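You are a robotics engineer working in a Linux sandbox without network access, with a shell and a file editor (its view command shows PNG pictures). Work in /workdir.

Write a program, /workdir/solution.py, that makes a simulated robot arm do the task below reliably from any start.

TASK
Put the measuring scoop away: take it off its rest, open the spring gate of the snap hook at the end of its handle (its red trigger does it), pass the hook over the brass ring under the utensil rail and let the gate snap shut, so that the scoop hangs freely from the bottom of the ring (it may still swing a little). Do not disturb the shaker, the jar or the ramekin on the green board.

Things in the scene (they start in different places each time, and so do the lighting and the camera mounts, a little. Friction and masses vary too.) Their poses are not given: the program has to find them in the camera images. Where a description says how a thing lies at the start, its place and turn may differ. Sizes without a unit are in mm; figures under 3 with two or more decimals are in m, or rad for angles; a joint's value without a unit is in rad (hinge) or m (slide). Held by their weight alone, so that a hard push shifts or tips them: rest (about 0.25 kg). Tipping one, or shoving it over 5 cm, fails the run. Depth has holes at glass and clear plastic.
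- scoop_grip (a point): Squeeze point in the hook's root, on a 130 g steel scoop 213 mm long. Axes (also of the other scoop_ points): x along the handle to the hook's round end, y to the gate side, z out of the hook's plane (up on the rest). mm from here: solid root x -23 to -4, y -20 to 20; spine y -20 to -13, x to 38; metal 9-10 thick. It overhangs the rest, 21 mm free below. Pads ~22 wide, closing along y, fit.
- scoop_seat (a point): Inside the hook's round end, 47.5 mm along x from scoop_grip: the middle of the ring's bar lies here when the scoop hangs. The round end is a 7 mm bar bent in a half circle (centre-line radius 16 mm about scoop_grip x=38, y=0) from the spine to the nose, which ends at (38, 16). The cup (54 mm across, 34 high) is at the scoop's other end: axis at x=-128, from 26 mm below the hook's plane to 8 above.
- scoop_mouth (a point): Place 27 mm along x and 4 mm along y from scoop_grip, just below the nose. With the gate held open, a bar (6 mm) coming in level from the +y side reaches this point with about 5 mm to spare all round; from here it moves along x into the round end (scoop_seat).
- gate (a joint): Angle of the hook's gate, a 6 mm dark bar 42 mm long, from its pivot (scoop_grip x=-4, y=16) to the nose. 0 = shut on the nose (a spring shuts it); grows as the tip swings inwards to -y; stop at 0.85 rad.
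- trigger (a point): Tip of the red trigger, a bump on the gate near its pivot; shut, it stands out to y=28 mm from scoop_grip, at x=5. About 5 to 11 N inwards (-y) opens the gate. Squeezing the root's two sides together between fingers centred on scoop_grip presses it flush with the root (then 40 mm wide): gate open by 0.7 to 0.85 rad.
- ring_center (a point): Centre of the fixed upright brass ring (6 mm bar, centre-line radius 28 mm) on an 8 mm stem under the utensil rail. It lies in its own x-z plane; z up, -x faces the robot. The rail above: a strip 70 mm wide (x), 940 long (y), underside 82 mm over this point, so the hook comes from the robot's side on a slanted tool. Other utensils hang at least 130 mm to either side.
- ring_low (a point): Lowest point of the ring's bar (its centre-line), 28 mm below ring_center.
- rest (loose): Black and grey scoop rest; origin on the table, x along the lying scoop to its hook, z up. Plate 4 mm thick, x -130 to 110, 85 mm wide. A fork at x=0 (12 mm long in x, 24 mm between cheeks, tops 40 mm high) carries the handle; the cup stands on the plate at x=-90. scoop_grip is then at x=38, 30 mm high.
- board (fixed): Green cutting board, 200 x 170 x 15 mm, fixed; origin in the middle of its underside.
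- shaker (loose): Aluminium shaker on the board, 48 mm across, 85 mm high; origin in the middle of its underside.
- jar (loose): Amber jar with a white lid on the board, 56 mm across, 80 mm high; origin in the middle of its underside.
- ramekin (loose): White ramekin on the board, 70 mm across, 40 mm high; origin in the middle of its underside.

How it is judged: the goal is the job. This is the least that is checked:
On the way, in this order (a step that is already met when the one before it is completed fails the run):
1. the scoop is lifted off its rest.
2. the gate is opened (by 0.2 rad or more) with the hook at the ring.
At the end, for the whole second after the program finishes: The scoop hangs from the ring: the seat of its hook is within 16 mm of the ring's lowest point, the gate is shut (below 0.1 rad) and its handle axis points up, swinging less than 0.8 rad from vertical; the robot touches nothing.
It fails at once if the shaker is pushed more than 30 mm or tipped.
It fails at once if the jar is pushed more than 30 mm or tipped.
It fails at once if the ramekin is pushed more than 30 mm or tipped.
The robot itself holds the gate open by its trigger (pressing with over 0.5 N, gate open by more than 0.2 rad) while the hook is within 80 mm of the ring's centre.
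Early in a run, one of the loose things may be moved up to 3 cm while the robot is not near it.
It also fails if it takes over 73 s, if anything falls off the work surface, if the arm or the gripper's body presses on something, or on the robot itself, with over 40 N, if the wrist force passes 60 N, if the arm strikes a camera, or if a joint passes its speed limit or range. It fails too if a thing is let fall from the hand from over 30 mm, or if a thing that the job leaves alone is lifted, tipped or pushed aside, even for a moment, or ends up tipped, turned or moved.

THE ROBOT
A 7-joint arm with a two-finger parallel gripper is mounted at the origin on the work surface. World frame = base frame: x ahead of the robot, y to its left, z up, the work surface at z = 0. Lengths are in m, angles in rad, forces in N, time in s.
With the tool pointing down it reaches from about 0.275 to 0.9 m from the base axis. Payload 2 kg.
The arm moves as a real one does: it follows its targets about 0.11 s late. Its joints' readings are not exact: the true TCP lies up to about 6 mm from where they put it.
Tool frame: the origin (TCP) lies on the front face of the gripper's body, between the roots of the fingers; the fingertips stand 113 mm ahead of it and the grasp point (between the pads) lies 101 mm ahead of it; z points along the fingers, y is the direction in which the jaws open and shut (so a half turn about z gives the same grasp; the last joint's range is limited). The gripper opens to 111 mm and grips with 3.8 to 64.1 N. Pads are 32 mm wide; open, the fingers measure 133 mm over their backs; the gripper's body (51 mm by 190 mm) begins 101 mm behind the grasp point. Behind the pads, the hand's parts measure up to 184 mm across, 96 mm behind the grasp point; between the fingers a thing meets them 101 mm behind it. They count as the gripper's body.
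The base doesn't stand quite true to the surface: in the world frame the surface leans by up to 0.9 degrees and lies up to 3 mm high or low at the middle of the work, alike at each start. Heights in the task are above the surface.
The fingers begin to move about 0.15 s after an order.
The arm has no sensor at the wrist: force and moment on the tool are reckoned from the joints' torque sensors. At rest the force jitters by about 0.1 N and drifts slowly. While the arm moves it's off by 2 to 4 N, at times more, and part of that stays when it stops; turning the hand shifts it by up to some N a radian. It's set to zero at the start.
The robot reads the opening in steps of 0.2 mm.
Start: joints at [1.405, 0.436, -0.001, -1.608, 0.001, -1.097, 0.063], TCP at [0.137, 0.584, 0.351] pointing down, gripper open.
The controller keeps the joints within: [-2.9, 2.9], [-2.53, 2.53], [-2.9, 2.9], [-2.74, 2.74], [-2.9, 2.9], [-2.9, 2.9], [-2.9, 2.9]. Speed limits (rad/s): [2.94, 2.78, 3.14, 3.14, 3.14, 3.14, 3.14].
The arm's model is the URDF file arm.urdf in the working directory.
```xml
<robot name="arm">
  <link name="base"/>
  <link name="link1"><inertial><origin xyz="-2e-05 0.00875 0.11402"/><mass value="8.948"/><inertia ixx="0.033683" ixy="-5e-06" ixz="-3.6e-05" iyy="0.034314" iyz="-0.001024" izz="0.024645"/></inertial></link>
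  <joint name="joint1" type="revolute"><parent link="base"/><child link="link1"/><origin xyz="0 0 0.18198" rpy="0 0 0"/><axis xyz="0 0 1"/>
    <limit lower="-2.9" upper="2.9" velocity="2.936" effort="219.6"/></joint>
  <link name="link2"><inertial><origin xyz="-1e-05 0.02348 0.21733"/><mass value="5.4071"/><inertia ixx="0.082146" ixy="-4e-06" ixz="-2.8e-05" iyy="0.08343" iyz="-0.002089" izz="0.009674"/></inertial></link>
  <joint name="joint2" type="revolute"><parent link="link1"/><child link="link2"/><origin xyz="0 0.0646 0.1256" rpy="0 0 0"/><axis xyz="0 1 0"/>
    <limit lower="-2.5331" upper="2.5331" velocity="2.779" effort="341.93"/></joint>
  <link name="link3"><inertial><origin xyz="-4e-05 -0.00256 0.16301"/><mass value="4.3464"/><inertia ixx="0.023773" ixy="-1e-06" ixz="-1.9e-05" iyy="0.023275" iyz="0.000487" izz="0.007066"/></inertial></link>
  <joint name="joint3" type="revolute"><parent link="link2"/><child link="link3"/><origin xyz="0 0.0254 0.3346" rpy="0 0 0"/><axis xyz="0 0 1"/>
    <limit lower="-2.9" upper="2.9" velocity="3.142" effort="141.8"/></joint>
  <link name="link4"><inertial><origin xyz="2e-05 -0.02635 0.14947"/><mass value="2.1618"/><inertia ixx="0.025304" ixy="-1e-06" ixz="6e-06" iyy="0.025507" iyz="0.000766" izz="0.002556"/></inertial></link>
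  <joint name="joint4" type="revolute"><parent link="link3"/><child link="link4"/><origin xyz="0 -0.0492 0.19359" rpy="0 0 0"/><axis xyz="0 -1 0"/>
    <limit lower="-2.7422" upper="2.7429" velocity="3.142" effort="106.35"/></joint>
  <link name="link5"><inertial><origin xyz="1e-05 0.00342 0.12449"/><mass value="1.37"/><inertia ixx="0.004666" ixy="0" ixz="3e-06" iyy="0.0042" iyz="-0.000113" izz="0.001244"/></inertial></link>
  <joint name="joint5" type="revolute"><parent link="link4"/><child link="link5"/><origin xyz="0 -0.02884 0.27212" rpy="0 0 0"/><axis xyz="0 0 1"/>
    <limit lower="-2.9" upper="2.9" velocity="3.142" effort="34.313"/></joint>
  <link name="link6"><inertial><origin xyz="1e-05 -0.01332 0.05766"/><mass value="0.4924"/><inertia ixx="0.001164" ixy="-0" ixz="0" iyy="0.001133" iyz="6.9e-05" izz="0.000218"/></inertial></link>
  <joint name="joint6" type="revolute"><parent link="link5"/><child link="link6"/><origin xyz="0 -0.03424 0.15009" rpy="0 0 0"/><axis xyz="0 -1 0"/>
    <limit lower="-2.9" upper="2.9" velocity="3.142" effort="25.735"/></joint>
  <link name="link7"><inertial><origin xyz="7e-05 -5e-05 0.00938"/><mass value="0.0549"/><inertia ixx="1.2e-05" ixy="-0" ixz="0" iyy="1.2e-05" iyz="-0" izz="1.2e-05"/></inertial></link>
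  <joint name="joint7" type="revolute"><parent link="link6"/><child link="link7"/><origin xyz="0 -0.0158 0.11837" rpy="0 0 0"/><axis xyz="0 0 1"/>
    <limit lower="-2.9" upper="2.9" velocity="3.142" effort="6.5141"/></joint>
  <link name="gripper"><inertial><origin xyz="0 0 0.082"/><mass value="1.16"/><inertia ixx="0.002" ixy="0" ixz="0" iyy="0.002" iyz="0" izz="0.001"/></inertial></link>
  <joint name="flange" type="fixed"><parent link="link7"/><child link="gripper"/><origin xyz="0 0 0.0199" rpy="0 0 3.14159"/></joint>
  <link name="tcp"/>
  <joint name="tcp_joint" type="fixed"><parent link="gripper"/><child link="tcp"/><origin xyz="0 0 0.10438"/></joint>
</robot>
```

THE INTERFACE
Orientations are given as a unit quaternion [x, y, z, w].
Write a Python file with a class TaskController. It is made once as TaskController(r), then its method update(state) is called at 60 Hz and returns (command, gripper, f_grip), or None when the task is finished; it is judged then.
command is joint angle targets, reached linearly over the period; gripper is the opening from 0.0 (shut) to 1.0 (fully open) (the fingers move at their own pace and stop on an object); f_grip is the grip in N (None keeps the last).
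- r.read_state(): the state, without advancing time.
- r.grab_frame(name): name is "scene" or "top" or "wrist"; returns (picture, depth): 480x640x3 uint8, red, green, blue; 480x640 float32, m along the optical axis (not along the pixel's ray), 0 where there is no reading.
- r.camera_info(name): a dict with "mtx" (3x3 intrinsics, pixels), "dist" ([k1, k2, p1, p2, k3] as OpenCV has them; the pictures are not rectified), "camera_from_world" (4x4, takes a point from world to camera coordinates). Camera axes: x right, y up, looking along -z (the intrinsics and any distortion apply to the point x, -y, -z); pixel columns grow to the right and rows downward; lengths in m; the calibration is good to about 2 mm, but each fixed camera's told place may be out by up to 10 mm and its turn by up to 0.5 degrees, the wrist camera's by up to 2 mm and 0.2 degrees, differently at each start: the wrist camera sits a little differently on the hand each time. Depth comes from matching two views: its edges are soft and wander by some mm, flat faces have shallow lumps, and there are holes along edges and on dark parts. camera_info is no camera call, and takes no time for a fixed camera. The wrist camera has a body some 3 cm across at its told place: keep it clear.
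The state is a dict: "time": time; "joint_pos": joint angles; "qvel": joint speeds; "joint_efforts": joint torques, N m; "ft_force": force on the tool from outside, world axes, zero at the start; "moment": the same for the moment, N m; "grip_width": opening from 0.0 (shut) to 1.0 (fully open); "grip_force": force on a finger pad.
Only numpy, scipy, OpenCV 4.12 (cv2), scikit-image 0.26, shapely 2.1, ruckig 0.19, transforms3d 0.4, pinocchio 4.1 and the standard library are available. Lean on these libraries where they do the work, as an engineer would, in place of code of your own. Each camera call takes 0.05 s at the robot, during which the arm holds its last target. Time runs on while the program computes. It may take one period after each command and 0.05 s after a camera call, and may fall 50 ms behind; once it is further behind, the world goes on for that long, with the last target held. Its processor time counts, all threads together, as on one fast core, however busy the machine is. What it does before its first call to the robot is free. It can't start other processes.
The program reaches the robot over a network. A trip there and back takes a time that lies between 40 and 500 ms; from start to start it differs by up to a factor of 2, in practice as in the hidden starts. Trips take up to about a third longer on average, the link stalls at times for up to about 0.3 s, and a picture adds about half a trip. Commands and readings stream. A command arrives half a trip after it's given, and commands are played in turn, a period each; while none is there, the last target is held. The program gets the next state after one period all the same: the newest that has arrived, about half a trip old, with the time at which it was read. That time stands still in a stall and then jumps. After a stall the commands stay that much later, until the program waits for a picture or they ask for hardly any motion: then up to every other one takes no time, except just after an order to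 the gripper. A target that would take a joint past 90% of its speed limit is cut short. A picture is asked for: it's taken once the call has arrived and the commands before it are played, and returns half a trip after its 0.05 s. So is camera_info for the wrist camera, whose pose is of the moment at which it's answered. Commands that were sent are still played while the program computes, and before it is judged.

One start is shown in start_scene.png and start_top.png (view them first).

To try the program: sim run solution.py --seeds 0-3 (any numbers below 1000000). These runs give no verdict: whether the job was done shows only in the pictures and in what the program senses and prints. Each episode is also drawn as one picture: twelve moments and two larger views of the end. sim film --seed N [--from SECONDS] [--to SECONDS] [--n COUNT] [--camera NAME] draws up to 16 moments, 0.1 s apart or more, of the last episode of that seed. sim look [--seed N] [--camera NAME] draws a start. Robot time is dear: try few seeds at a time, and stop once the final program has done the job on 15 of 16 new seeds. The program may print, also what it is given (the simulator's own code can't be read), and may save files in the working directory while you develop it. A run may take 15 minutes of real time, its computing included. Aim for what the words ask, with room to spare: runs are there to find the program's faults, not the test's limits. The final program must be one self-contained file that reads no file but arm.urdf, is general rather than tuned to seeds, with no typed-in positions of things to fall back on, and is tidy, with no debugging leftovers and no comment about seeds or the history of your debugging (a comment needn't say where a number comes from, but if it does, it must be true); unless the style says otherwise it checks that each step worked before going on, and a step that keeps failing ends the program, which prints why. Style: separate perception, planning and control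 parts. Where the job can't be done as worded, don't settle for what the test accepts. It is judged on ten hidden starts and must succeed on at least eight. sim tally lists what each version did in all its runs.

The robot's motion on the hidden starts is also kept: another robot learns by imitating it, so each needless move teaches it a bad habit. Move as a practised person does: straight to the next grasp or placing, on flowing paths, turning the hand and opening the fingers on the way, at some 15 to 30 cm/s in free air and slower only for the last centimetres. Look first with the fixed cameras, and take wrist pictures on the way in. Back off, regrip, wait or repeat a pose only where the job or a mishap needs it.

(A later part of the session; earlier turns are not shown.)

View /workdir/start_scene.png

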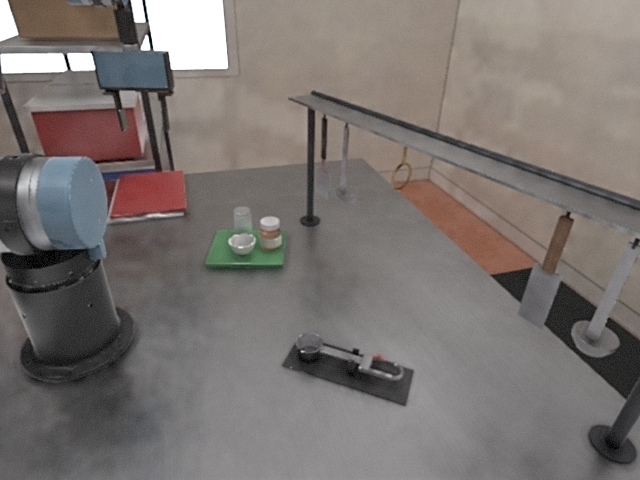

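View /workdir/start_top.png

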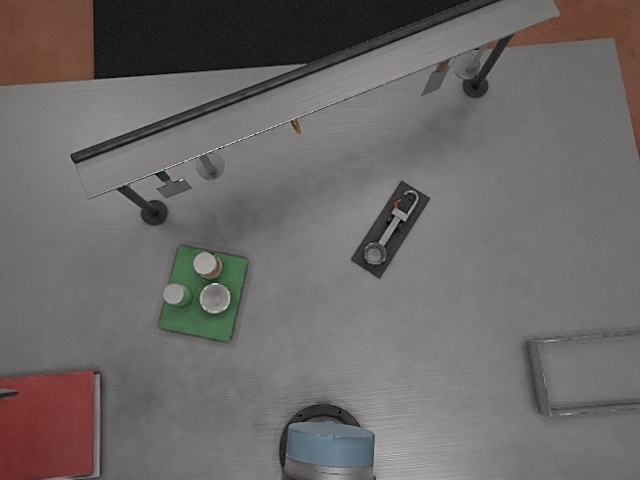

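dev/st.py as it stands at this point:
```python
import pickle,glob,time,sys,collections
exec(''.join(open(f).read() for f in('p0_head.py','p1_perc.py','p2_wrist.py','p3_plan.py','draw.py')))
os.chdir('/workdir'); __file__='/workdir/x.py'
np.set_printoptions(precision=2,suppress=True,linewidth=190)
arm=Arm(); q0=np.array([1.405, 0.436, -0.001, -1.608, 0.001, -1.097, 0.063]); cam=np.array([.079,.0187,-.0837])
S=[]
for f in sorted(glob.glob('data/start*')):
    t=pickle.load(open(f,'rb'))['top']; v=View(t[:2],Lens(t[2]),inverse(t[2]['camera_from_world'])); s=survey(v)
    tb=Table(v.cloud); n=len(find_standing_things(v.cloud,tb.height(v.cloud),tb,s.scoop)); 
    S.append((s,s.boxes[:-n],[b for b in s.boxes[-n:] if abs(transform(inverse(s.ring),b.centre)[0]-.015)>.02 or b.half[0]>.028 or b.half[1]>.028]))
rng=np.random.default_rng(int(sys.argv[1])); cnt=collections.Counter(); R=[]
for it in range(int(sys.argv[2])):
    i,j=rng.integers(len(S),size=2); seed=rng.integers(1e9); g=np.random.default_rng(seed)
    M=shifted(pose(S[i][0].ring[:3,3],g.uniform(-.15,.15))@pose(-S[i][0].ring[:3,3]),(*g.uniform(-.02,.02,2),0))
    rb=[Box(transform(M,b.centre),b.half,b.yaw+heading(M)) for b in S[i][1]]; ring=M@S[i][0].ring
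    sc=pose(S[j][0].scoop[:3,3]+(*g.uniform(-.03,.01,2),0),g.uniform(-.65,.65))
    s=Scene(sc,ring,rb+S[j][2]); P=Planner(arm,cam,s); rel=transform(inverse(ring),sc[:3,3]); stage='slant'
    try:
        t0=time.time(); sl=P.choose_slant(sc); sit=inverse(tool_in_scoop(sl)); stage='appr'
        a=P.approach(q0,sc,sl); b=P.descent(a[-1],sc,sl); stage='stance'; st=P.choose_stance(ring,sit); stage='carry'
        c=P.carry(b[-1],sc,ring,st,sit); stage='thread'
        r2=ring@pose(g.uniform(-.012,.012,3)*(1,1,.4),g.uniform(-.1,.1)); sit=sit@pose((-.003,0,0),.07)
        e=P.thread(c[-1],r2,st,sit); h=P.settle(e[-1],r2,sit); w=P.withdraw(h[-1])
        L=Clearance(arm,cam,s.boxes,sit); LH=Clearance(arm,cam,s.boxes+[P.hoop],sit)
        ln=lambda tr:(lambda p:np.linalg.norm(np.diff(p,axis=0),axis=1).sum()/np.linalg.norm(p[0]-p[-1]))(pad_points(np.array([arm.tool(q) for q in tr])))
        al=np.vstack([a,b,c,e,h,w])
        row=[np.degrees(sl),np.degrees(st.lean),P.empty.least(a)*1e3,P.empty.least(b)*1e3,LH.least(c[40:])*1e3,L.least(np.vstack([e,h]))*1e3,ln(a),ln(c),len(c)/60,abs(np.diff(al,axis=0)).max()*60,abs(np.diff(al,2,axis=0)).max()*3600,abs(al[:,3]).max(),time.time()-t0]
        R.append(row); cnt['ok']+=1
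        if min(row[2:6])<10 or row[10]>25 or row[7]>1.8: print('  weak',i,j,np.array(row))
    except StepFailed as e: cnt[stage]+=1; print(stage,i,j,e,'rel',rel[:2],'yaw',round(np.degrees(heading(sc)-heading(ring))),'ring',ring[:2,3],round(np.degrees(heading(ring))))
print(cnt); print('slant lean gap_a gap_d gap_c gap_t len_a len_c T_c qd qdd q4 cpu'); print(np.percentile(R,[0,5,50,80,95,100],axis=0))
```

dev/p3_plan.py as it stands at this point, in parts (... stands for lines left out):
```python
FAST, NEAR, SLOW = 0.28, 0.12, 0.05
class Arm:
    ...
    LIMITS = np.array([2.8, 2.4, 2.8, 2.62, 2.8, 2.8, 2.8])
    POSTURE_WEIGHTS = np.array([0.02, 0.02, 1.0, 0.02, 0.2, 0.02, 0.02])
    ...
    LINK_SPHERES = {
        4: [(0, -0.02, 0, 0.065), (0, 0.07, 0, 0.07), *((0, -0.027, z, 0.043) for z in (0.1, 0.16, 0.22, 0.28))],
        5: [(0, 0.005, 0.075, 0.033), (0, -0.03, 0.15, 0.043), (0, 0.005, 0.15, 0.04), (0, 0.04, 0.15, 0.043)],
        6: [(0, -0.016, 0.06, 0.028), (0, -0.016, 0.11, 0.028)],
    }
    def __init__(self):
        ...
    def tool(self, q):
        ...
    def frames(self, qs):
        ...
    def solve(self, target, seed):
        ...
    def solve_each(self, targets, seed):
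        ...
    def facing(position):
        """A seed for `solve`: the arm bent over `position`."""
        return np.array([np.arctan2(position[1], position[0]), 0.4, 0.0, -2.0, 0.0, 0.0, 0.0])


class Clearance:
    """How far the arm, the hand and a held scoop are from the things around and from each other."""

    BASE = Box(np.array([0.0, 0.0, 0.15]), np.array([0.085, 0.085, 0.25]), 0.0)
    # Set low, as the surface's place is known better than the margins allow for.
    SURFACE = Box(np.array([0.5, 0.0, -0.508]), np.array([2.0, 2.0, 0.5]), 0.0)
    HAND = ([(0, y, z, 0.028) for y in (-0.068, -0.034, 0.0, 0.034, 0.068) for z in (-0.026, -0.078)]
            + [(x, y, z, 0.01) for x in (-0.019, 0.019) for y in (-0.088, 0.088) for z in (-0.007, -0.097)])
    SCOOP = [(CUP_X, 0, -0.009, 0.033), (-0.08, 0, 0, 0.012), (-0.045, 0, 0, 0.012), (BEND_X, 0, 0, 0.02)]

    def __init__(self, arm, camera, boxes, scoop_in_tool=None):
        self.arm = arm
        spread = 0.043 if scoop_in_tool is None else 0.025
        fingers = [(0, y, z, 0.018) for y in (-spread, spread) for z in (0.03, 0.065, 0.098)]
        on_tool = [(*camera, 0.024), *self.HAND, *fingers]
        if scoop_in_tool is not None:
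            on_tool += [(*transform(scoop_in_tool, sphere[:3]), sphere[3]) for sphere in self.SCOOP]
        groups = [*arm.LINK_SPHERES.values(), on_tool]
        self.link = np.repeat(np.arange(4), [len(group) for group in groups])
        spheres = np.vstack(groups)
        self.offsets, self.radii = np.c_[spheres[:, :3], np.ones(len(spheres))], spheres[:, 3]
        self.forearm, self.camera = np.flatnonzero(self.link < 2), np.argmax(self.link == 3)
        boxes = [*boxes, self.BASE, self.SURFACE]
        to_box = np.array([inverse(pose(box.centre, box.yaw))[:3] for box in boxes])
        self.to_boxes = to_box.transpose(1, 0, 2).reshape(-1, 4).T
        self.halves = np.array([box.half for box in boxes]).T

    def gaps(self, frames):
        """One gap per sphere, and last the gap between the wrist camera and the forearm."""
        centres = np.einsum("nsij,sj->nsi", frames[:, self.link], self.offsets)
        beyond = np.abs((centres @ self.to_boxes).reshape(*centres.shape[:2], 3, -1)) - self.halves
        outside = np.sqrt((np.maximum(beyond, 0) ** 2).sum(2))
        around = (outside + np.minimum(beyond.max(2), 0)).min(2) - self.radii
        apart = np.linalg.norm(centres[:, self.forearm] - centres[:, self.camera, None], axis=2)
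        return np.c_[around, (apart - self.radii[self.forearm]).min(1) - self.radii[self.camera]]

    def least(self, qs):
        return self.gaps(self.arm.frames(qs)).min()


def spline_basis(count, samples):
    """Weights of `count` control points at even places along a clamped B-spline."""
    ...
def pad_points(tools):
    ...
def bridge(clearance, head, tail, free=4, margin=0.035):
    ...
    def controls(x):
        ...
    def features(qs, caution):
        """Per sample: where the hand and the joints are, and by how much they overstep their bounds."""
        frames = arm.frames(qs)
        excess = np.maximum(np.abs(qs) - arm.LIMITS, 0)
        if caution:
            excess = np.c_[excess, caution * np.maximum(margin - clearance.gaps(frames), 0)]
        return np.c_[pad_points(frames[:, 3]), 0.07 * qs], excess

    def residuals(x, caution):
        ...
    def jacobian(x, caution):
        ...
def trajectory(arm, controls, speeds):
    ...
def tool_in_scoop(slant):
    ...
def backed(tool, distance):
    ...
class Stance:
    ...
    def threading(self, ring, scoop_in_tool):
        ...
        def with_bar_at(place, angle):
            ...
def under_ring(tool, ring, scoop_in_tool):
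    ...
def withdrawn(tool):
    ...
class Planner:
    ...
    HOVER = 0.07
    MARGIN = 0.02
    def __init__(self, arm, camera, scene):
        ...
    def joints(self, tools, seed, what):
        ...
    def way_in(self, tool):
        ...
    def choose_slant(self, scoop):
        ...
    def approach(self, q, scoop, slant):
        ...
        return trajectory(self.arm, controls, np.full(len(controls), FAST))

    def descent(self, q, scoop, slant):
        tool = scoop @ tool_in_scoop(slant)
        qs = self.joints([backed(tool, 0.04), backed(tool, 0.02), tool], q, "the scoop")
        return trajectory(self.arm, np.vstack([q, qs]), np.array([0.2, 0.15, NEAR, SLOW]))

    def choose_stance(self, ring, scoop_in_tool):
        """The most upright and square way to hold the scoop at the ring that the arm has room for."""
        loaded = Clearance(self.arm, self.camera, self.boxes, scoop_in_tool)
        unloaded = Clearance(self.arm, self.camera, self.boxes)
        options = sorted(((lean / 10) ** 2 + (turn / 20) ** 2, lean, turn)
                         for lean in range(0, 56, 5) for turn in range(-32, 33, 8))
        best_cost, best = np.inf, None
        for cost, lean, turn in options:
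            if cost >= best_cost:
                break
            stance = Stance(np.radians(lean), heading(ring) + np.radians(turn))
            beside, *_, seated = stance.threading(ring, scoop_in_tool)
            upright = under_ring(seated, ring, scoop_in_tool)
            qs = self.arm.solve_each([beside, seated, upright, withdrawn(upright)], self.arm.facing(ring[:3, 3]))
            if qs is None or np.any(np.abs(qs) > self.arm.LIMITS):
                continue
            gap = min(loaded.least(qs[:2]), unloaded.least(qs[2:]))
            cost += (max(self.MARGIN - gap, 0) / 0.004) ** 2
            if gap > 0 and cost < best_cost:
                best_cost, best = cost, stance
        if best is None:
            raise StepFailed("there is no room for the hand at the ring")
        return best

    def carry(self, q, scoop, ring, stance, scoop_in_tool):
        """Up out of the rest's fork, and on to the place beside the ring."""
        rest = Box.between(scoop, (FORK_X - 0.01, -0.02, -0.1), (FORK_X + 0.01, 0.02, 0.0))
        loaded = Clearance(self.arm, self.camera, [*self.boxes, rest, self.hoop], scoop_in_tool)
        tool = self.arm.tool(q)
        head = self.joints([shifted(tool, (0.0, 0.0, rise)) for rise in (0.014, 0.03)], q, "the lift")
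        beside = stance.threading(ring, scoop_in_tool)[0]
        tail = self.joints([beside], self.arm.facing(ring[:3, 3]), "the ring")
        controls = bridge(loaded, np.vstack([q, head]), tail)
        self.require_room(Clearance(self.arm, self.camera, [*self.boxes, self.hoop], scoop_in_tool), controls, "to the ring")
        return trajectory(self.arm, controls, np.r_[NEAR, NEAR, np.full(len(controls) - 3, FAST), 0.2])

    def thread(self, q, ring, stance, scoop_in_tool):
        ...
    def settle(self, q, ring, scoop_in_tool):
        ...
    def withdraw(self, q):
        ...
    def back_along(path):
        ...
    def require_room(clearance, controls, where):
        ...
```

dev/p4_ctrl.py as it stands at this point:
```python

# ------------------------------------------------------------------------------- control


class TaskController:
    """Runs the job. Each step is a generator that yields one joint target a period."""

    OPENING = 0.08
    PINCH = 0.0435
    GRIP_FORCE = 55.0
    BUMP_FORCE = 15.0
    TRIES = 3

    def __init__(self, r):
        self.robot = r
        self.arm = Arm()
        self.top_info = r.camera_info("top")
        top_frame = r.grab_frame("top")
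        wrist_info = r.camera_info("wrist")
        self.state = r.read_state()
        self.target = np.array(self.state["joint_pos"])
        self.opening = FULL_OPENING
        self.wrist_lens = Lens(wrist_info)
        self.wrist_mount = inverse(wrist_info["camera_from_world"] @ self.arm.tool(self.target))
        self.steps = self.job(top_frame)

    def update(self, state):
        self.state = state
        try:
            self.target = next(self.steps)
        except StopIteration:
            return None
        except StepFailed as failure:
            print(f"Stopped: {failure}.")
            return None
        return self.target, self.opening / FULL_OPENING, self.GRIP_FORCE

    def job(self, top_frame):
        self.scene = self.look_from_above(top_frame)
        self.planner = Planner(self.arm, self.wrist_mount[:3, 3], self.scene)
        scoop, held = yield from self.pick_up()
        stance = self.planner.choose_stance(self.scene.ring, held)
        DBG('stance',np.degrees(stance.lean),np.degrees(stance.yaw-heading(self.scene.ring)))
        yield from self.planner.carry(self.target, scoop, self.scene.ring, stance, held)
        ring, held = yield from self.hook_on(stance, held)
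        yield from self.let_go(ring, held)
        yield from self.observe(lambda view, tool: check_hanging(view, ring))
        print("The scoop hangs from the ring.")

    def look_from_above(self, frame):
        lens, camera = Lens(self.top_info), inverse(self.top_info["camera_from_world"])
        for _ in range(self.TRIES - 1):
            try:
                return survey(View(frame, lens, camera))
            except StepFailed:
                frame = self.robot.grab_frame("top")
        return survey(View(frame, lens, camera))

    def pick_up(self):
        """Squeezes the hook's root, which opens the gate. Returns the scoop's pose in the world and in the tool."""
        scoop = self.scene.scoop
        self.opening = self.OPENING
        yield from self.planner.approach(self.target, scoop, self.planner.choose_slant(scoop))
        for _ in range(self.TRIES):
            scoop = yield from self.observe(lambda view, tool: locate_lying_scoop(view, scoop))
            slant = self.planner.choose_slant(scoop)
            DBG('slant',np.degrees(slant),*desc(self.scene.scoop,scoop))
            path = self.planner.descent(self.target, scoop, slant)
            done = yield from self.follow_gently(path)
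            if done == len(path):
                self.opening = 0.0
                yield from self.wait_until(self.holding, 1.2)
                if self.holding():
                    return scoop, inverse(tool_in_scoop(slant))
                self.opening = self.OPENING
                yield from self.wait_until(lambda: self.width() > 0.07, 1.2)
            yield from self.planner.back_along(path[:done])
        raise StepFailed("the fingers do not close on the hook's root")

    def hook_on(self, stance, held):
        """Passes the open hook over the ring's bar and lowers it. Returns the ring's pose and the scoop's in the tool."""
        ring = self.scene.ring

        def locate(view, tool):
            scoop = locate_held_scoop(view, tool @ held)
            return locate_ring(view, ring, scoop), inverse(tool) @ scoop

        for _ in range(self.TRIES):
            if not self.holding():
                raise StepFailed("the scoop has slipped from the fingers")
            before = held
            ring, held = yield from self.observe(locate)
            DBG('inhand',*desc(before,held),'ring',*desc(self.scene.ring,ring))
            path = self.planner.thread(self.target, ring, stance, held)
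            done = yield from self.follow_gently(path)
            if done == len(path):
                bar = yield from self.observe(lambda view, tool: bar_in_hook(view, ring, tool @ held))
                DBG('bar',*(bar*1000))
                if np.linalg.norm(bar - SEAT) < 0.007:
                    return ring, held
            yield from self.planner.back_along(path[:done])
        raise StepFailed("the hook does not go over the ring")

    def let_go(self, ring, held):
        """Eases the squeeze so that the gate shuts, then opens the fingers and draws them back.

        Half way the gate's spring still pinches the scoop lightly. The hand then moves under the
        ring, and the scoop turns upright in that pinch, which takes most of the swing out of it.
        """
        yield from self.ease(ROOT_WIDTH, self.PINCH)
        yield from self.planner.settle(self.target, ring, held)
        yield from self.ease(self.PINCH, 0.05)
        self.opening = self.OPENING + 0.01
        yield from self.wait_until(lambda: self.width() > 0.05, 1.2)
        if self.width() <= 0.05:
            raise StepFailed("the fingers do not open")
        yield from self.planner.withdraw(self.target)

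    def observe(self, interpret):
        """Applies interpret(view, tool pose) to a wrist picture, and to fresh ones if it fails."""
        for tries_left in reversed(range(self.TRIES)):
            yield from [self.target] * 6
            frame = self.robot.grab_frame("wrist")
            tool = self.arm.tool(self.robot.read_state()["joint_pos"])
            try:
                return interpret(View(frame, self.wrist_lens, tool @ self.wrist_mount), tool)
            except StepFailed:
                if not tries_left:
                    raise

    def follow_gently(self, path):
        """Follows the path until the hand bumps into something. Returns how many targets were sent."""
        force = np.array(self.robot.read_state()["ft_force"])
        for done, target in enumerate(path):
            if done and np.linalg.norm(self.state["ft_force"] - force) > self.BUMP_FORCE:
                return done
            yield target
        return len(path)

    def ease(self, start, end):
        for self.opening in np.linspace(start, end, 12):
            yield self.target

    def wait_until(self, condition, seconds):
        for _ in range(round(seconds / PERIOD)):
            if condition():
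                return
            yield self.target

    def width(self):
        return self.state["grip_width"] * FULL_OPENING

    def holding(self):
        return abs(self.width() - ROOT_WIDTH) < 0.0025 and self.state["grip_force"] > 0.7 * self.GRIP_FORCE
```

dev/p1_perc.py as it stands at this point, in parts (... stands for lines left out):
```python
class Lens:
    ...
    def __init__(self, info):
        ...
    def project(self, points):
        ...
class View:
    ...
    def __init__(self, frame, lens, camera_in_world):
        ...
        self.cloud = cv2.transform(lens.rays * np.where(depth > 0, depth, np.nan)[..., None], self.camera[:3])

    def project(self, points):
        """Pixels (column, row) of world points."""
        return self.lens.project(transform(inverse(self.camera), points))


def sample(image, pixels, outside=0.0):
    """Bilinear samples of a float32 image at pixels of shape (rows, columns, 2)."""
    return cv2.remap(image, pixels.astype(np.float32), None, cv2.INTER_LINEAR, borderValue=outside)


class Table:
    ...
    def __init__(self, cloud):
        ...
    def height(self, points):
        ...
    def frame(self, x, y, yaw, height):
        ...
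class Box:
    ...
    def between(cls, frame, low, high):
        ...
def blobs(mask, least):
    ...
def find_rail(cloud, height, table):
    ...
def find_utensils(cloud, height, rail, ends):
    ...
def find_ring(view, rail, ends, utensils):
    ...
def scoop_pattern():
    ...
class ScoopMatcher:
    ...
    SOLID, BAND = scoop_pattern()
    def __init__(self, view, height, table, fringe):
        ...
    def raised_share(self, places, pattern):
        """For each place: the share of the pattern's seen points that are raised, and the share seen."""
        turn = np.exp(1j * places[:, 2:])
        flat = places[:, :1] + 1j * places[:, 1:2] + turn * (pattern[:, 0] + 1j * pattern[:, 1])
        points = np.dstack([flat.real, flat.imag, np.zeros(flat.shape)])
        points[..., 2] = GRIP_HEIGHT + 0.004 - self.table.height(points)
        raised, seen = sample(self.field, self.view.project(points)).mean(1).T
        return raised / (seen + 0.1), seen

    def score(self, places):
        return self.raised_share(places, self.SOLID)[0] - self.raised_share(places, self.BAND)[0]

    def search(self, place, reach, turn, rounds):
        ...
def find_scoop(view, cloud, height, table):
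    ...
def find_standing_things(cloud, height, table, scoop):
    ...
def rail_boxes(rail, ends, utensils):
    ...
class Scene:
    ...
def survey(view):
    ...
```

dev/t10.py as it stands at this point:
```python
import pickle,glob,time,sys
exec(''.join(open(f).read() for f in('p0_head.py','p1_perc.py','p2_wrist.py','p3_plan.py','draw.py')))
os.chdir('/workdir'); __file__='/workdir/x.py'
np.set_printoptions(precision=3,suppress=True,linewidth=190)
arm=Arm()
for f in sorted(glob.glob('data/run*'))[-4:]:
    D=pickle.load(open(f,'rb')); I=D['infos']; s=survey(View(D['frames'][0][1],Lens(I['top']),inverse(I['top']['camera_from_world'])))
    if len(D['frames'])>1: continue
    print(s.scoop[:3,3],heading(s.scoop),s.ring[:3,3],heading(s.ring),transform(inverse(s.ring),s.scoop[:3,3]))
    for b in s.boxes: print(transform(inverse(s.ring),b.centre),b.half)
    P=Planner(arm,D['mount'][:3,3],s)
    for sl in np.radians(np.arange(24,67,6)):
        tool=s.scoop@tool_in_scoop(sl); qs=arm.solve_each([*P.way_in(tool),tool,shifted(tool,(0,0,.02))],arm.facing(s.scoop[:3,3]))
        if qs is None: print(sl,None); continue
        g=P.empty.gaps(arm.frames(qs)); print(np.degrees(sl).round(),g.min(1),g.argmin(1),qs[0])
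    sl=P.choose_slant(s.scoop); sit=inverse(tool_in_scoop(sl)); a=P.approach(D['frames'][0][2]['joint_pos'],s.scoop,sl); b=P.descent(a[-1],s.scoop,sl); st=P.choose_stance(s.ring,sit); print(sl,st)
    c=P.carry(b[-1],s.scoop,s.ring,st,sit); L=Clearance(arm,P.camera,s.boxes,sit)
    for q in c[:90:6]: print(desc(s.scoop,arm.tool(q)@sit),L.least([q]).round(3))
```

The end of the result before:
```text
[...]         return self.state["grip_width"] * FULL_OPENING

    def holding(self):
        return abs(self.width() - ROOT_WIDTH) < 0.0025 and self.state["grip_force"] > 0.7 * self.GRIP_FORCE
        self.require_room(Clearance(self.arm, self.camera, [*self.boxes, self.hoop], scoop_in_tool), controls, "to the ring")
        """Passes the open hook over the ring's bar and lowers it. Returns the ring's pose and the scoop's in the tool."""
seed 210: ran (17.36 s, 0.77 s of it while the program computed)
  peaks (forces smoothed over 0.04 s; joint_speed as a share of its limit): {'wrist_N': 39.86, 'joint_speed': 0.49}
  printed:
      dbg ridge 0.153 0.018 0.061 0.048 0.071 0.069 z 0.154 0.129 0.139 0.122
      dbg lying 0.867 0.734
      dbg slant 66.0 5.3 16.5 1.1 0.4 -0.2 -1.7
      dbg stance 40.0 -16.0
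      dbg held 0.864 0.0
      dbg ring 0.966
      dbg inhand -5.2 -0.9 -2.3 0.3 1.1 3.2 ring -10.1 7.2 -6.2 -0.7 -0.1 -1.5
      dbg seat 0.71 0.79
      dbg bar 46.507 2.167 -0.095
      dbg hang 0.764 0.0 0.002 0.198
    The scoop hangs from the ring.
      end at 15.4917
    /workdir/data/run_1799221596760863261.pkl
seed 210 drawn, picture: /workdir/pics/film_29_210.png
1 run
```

```bash
cd /workdir/dev; cat > ff.py <<'E'
import pickle,sys,numpy as np
np.set_printoptions(precision=1,suppress=True,linewidth=190)
D=pickle.load(open(sys.argv[1],'rb')); S=D['log']; F=np.array([s[0]['ft_force'] for s in S]); k=np.argmax(np.linalg.norm(F,axis=1))
print([round(f[2]['time'],2) for f in D['frames']])
for i in range(max(k-36,0),min(k+36,len(S)),3): print(round(S[i][0]['time'],2),F[i],S[i][0]['moment'],round(S[i][0]['grip_width']*111,1))
E
python3 ff.py ../data/run_1799221596760863261.pkl; cd ..; sim film --seed 210 --from 6.2 --to 8.4 --n 12;  sim film --seed 210 --from 6.2 --to 8.4 --n 12 --camera wrist
```

```text
[0.24, 4.93, 10.47, 12.72, 15.85]
8.51 [ 0.5 -2.2 -0.2] [ 0.2  1.3 -0.1] 39.1
8.56 [ 0.1 -3.1  0.2] [0.3 1.3 0. ] 39.1
8.61 [-0.5 -3.   0.3] [0.4 1.3 0.1] 39.1
8.64 [-0.3 -2.7  0.6] [0.5 1.3 0.1] 39.1
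8.71 [-0.4 -3.9  0.1] [ 0.5  1.2 -0.1] 39.1
8.75 [-0.3 -3.2  1. ] [ 0.6  1.2 -0.1] 39.1
8.8 [-1.2 -2.8 -0.3] [0.5 1.2 0.1] 39.1
8.83 [-0.7 -2.8 -0.5] [ 0.5  1.3 -0.1] 39.1
8.92 [-0.9 -2.9  0. ] [0.7 1.2 0. ] 39.1
8.97 [-0.4 -2.3  0.4] [ 0.7  1.2 -0. ] 39.1
9.01 [ 28.5  -1.7 -12.7] [ 0.3  3.7 -0.7] 39.1
9.05 [ 28.   -3.8 -16.3] [ 0.2  4.3 -0.8] 39.1
9.12 [ 38.3  -5.6 -15.6] [ 0.5  4.9 -1.6] 39.1
9.15 [ 37.   -8.3 -14.7] [ 0.5  4.9 -1.6] 39.1
9.2 [ 32.5 -11.3 -12.8] [ 0.5  4.4 -1.8] 39.1
9.27 [16.7 -7.4 -4. ] [ 1.   2.6 -1.2] 39.1
9.32 [ 0.8 -1.8 -0. ] [ 0.7  1.2 -0.1] 39.1
9.37 [-0.6 -2.4  0.4] [ 0.7  1.2 -0.1] 39.1
9.42 [-0.  -2.9  0.1] [ 0.5  1.2 -0.2] 39.1
9.47 [-0.9 -3.8  0. ] [ 0.5  1.2 -0.1] 39.1
9.5 [-0.5 -4.6 -0.5] [ 0.3  1.2 -0.2] 39.1
9.56 [-0.2 -2.6  0.8] [ 0.7  1.1 -0.1] 39.1
9.6 [-0.4 -3.2  0.4] [ 0.5  1.2 -0.1] 39.1
9.65 [-0.  -3.2 -0.3] [ 0.4  1.2 -0.2] 39.1
picture: /workdir/pics/part_7_210.png
picture: /workdir/pics/part_8_210.png
```

```bash
cd /workdir/dev; cat > t11.py <<'E'
import pickle,glob,time,sys
exec(''.join(open(f).read() for f in('p0_head.py','p1_perc.py','p2_wrist.py','p3_plan.py','draw.py')))
os.chdir('/workdir'); __file__='/workdir/x.py'
np.set_printoptions(precision=3,suppress=True,linewidth=190)
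arm=Arm()
D=pickle.load(open('data/run_1799221596760863261.pkl','rb')); I=D['infos']; s=survey(View(D['frames'][0][1],Lens(I['top']),inverse(I['top']['camera_from_world'])))
L=Clearance(arm,D['mount'][:3,3],s.boxes,inverse(tool_in_scoop(1.15)))
for st,q,g in D['log'][::5]:
    if 7<st['time']<10.3:
        G=L.gaps(arm.frames([st['joint_pos']]))[0]; T=arm.tool(st['joint_pos']); F=arm.frames([st['joint_pos']])[0]
        print(round(st['time'],2),st['joint_pos'],round(np.linalg.norm(st['ft_force'])),G.min().round(3),G.argmin(),G[-1].round(3),'wrist',F[2][:3,3],st['joint_efforts'].round(1))
E
python3 t11.py; cd ..; sim film --seed 210 --from 8.6 --to 9.4 --n 4
```

View /workdir/pics/part_9_210.png

```text
    dbg ridge 0.153 0.018 0.061 0.048 0.071 0.069 z 0.154 0.129 0.139 0.122
7.01 [-0.733  1.004  0.021 -2.445 -0.917  1.303 -0.279] 3 -0.001 37 0.112 wrist [ 0.254 -0.233  0.179] [  3.6 -41.   -3.2  -1.2  -0.2   2.8  -0. ]
7.07 [-0.733  1.004  0.021 -2.445 -0.917  1.303 -0.279] 3 -0.001 37 0.112 wrist [ 0.254 -0.233  0.179] [  3.7 -40.9  -3.2  -1.2  -0.2   2.8  -0. ]
7.17 [-0.733  1.004  0.021 -2.445 -0.917  1.303 -0.279] 3 -0.001 37 0.112 wrist [ 0.254 -0.233  0.179] [  3.7 -41.   -3.2  -1.2  -0.2   2.8  -0. ]
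7.26 [-0.733  1.004  0.021 -2.445 -0.917  1.303 -0.279] 3 -0.001 37 0.112 wrist [ 0.255 -0.233  0.179] [  3.7 -43.6  -3.1  -1.5  -0.3   2.7   0. ]
7.33 [-0.733  1.004  0.021 -2.445 -0.917  1.303 -0.279] 3 -0.001 37 0.112 wrist [ 0.255 -0.233  0.179] [  3.  -58.8  -2.7  -2.9  -0.5   2.3   0. ]
7.41 [-0.733  1.002  0.021 -2.445 -0.917  1.301 -0.276] 2 -0.001 37 0.112 wrist [ 0.255 -0.233  0.179] [  1.5 -74.2  -1.7  -4.7  -0.9   2.6   0. ]
7.49 [-0.733  0.994  0.021 -2.448 -0.918  1.297 -0.269] 1 0.002 37 0.112 wrist [ 0.254 -0.233  0.183] [  2.6 -76.4   1.7  -4.5  -1.1   2.8   0. ]
7.6 [-0.731  0.974  0.023 -2.458 -0.916  1.299 -0.242] 2 0.012 37 0.113 wrist [ 0.254 -0.231  0.19 ] [ 15.3 -41.8   3.8  -3.7   0.3   4.1  -0.1]
7.66 [-0.726  0.965  0.028 -2.465 -0.908  1.312 -0.216] 2 0.011 21 0.113 wrist [ 0.255 -0.228  0.194] [ 17.3 -23.7   3.6  -4.5   0.    3.6   0. ]
7.76 [-0.71   0.961  0.038 -2.479 -0.884  1.356 -0.148] 4 0.011 21 0.113 wrist [ 0.256 -0.218  0.196] [ 15.2 -19.3   3.6  -4.8  -0.2   3.5   0. ]
7.83 [-0.694  0.965  0.048 -2.49  -0.862  1.396 -0.094] 2 0.016 21 0.114 wrist [ 0.257 -0.21   0.195] [  9.8 -22.3   2.3  -4.7  -0.2   3.3   0.2]
7.93 [-0.665  0.978  0.064 -2.508 -0.822  1.469  0.002] 2 0.029 21 0.115 wrist [ 0.258 -0.194  0.192] [  5.7 -33.7   1.8  -4.7  -0.3   3.4   0.2]
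7.97 [-0.656  0.984  0.069 -2.513 -0.809  1.492  0.033] 2 0.033 21 0.115 wrist [ 0.258 -0.189  0.19 ] [  5.6 -36.    1.9  -4.6  -0.3   3.5   0.2]
8.09 [-0.62   1.004  0.089 -2.534 -0.757  1.585  0.149] 3 0.05 29 0.116 wrist [ 0.257 -0.171  0.186] [  6.9 -38.9   2.4  -4.8  -0.3   3.7   0.3]
8.18 [-0.592  1.021  0.103 -2.549 -0.716  1.655  0.237] 2 0.061 29 0.117 wrist [ 0.256 -0.157  0.182] [  7.7 -38.1   1.9  -5.7  -0.5   3.3   0.1]
8.25 [-0.571  1.033  0.114 -2.56  -0.684  1.708  0.301] 3 0.069 37 0.114 wrist [ 0.255 -0.147  0.18 ] [  8.5 -37.4   1.8  -5.5  -0.3   3.1  -0.2]
8.32 [-0.546  1.048  0.126 -2.572 -0.645  1.77   0.376] 2 0.069 25 0.111 wrist [ 0.254 -0.135  0.177] [  9.3 -37.2   1.6  -5.7  -0.2   3.2  -0.2]
8.4 [-0.519  1.063  0.139 -2.584 -0.603  1.835  0.452] 2 0.069 25 0.108 wrist [ 0.252 -0.123  0.175] [ 10.9 -36.7   1.7  -5.6   0.    3.3  -0.2]
8.51 [-0.474  1.087  0.157 -2.601 -0.531  1.934  0.567] 2 0.07 25 0.105 wrist [ 0.249 -0.105  0.171] [ 15.5 -35.    1.8  -6.5   0.    3.4  -0.2]
8.59 [-0.434  1.108  0.172 -2.613 -0.462  2.019  0.661] 3 0.072 25 0.102 wrist [ 0.246 -0.09   0.168] [ 24.  -31.3   1.8  -6.2   0.7   3.5  -0.4]
8.66 [-0.394  1.128  0.184 -2.622 -0.391  2.095  0.741] 2 0.067 2 0.099 wrist [ 0.243 -0.076  0.165] [ 33.6 -29.1   0.9  -5.2   1.3   3.5  -0.2]
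8.75 [-0.324  1.157  0.2   -2.629 -0.264  2.203  0.84 ] 3 0.057 0 0.096 wrist [ 0.239 -0.055  0.161] [ 19.5 -48.6  -3.   -3.5   0.6   2.2  -0.5]
8.82 [-0.267  1.177  0.206 -2.627 -0.162  2.265  0.886] 3 0.047 0 0.093 wrist [ 0.237 -0.04   0.157] [  2.2 -63.   -4.6  -1.    0.5   2.4  -0.3]
8.93 [-0.175  1.201  0.205 -2.609  0.01   2.331  0.909] 3 0.037 0 0.089 wrist [ 0.238 -0.018  0.15 ] [-11.8 -61.8  -8.3  -3.6   0.5   2.6  -0.7]
9.01 [-0.125  1.209  0.2   -2.592  0.108  2.346  0.894] 31 0.035 0 0.087 wrist [ 0.24  -0.007  0.146] [-10.  -53.1  -7.4  -4.7   1.    7.3   0.2]
9.1 [-0.076  1.215  0.19  -2.573  0.207  2.348  0.867] 40 0.035 0 0.085 wrist [0.242 0.004 0.143] [-17.3 -50.   -5.   -6.4   0.9   9.4   0.7]
9.17 [-0.049  1.218  0.183 -2.562  0.267  2.35   0.846] 40 0.036 0 0.084 wrist [0.243 0.01  0.141] [  8.  -43.3  -7.2  -3.9   1.7   9.    0.3]
9.27 [-0.008  1.222  0.17  -2.542  0.367  2.356  0.804] 19 0.038 0 0.081 wrist [0.245 0.018 0.138] [  9.3 -41.5  -6.7  -5.1   1.1   5.7  -0.3]
9.35 [ 0.03   1.226  0.156 -2.527  0.448  2.361  0.765] 3 0.041 0 0.078 wrist [0.247 0.026 0.135] [  5.2 -41.6  -6.8  -5.1   1.3   2.5  -0.5]
9.43 [ 0.067  1.231  0.141 -2.513  0.527  2.358  0.723] 4 0.044 0 0.076 wrist [0.247 0.033 0.133] [  6.2 -39.3  -7.   -6.1   1.    2.7  -0. ]
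9.5 [ 0.097  1.236  0.128 -2.506  0.59   2.353  0.691] 5 0.047 0 0.074 wrist [0.246 0.038 0.132] [  7.9 -35.5  -7.2  -7.    1.    2.9  -0. ]
9.59 [ 0.139  1.247  0.107 -2.503  0.676  2.348  0.651] 3 0.05 0 0.072 wrist [0.241 0.045 0.132] [  6.8 -30.8  -8.   -9.5   1.4   2.7  -0.1]
9.68 [ 0.178  1.261  0.086 -2.509  0.754  2.347  0.62 ] 4 0.053 0 0.07 wrist [0.233 0.049 0.133] [  5.1 -30.9  -6.1 -11.1   1.3   2.8   0.2]
9.76 [ 0.217  1.279  0.067 -2.521  0.834  2.347  0.592] 4 0.055 0 0.068 wrist [0.223 0.054 0.135] [  0.7 -42.5  -2.1  -5.2   1.7   2.6  -0.2]
9.85 [ 0.256  1.298  0.056 -2.525  0.932  2.347  0.558] 5 0.059 0 0.066 wrist [0.215 0.06  0.134] [ -0.2 -65.8   0.3   1.1   1.5   2.2   0.1]
9.93 [ 0.288  1.307  0.058 -2.508  1.029  2.341  0.52 ] 3 0.056 9 0.063 wrist [0.214 0.071 0.129] [  0.3 -83.9   2.8   2.7   1.5   2.   -0.2]
10.01 [ 0.313  1.304  0.066 -2.474  1.116  2.332  0.487] 3 0.048 9 0.062 wrist [0.22  0.085 0.12 ] [  -4.  -100.4    1.    -0.5    0.6    2.1    0. ]
10.05 [ 0.326  1.297  0.073 -2.449  1.157  2.326  0.473] 4 0.044 9 0.061 wrist [0.226 0.094 0.115] [ -8.7 -95.4  -2.   -3.5   0.4   2.3   0.1]
picture: /workdir/pics/part_9_210.png
```

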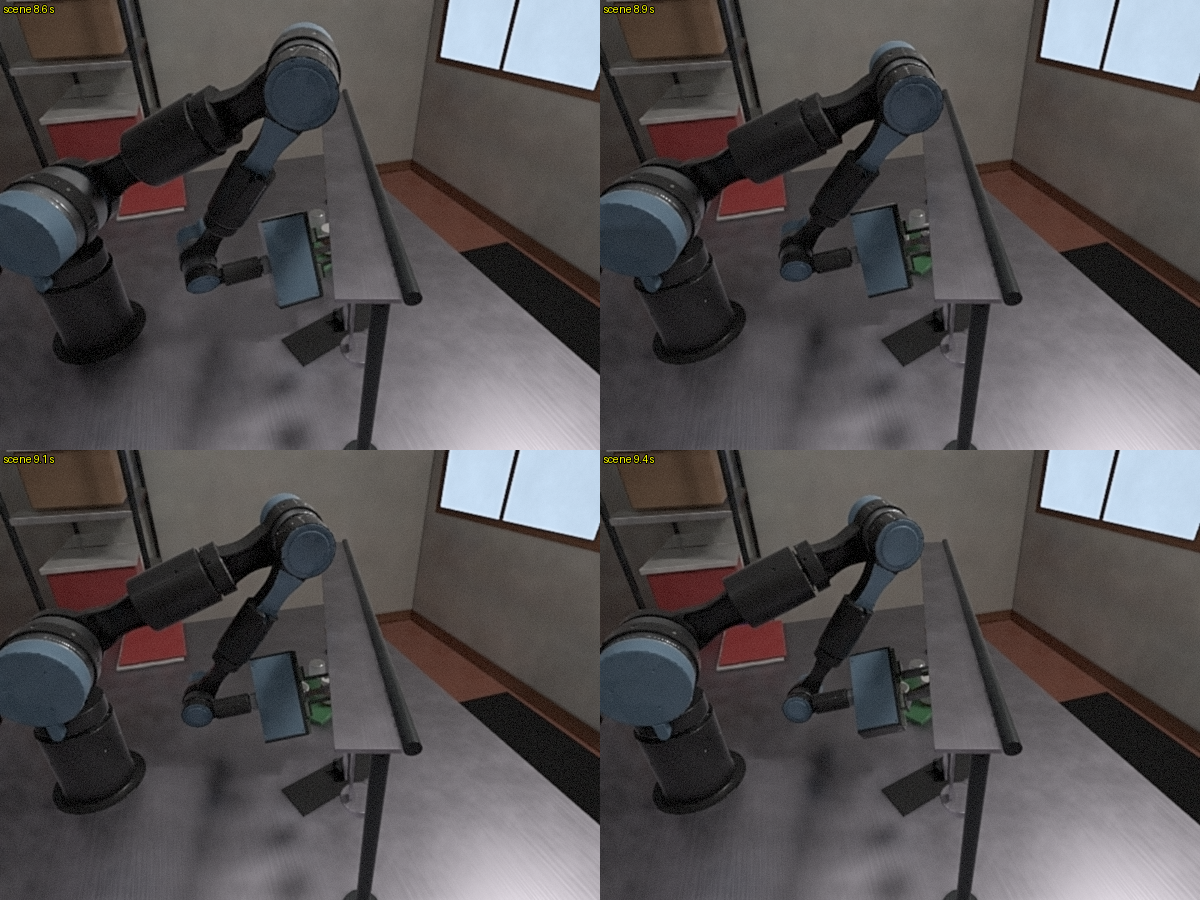

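```bash
cd /workdir/dev; python3 - <<'E'
s=open('p3_plan.py').read()
s=s.replace('''        self.forearm, self.camera = np.flatnonzero(self.link < 2), np.argmax(self.link == 3)
''','''        self.on_tool = self.link == 3
''')
a=s.index('        """One gap per sphere'); b=s.index("    def least(")
s=s[:a]+'''        """For each sphere, its gap to the nearest box or, if it is on the tool, to the forearm."""
        centres = np.einsum("nsij,sj->nsi", frames[:, self.link], self.offsets)
        beyond = np.abs((centres @ self.to_boxes).reshape(*centres.shape[:2], 3, -1)) - self.halves
        outside = np.sqrt((np.maximum(beyond, 0) ** 2).sum(2))
        distances = (outside + np.minimum(beyond.max(2), 0)).min(2)
        forearm = frames[:, 1]
        local = (centres[:, self.on_tool] - forearm[:, None, :3, 3]) @ forearm[:, :3, :3]
        local[..., 2] -= np.clip(local[..., 2], *self.FOREARM_SPAN)
        to_forearm = np.linalg.norm(local, axis=2) - self.FOREARM_RADIUS
        distances[:, self.on_tool] = np.minimum(distances[:, self.on_tool], to_forearm)
        return distances - self.radii

'''+s[b:]
s=s.replace("    SCOOP = [(CUP_X","    # The forearm as a rod along the axis of joint 5.\n    FOREARM_SPAN, FOREARM_RADIUS = (-0.2, 0.1), 0.036\n    SCOOP = [(CUP_X")
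s=s.replace("return np.c_[pad_points(frames[:, 3]), 0.07 * qs], excess","return np.c_[pad_points(frames[:, 3]), 0.08 * frames[:, 3, :3, 1], 0.06 * qs], excess").replace("where the hand and the joints are,","the hand's place, jaw axis and joints,").replace("and by how much they overstep their bounds","and how far bounds are overstepped")
s=s.replace("def choose_stance(self, ring, scoop_in_tool):","def choose_stance(self, q, ring, scoop_in_tool):")
s=s.replace("/ 0.004) ** 2\n","/ 0.004) ** 2 + (qs[0, 0] - q[0]) ** 2\n")
s=s.replace('''The most upright and square way to hold the scoop at the ring that the arm has room for."""''','''The most upright, square and nearby way to hold the scoop at the ring that the arm has room for."""''')
s=s.replace('''        self.require_room(Clearance(self.arm, self.camera, [*self.boxes, self.hoop], scoop_in_tool), controls, "to the ring")
''','''        but_for_rest = Clearance(self.arm, self.camera, [*self.boxes, self.hoop], scoop_in_tool)
        self.require_room(but_for_rest, controls, "to the ring")
''')
open('p3_plan.py','w').write(s)
s=open('p4_ctrl.py').read().replace("choose_stance(self.scene","choose_stance(self.target, self.scene").replace("Passes the open hook over the ring's bar and lowers it. Returns the ring's pose and the scoop's in the tool.","Passes the open hook over the ring's bar. Returns the ring's pose, and the scoop's in the tool.")
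open('p4_ctrl.py','w').write(s)
s=open('p1_perc.py').read().replace("def sample(image, pixels, outside=0.0)","def sample(image, pixels)").replace(", borderValue=outside","").replace("(rows, columns, 2).","(rows, columns, 2); 0 outside it.")
s=s.replace("the share of the pattern's seen points that are raised, and the share seen.","the share of the pattern's seen points that are raised; less if few are seen.").replace("(seen + 0.1), seen","(seen + 0.1)").replace("self.SOLID)[0]","self.SOLID)").replace("self.BAND)[0]","self.BAND)")
open('p1_perc.py','w').write(s)
for f in('st.py','t10.py'):
    s=open(f).read().replace("choose_stance(","choose_stance(b[-1],"); open(f,'w').write(s)
E
cat > t11.py <<'E'
import pickle,glob,time,sys
exec(''.join(open(f).read() for f in('p0_head.py','p1_perc.py','p2_wrist.py','p3_plan.py','draw.py')))
os.chdir('/workdir'); __file__='/workdir/x.py'
np.set_printoptions(precision=3,suppress=True,linewidth=190)
arm=Arm(); DBG=lambda *a:0
for f in sorted(glob.glob('data/run*')):
    D=pickle.load(open(f,'rb'))
    if not D['log']: continue
    L=Clearance(arm,D['mount'][:3,3],[]); L.halves=L.halves*0-9
    Q=np.array([s[0]['joint_pos'] for s in D['log']]); G=L.gaps(arm.frames(Q)); F=np.linalg.norm([s[0]['ft_force'] for s in D['log']],axis=1)
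    k=G.min(1).argmin(); print(f,G.min().round(3),G[k].argmin(),Q[k],F.max().round(),G.min(1)[F>12])
E
python3 t11.py; OMP_NUM_THREADS=1 python3 st.py 2 150 | grep -v -e ridge -e "^slant [0-9]"
```

```text
Traceback (most recent call last):
  File "/workdir/dev/t11.py", line 10, in <module>
    Q=np.array([s[0]['joint_pos'] for s in D['log']]); G=L.gaps(arm.frames(Q)); F=np.linalg.norm([s[0]['ft_force'] for s in D['log']],axis=1)
                                                         ~~~~~~^^^^^^^^^^^^^^^
  File "<string>", line 624, in gaps
ValueError: operands could not be broadcast together with shapes (662,25,4) (662,1,3) 
Traceback (most recent call last):
  File "/workdir/dev/st.py", line 19, in <module>
    t0=time.time(); sl=P.choose_slant(sc); sit=inverse(tool_in_scoop(sl)); stage='appr'
                       ~~~~~~~~~~~~~~^^^^
  File "<string>", line 788, in choose_slant
  File "<string>", line 631, in least
  File "<string>", line 624, in gaps
ValueError: operands could not be broadcast together with shapes (4,25,4) (4,1,3)
```

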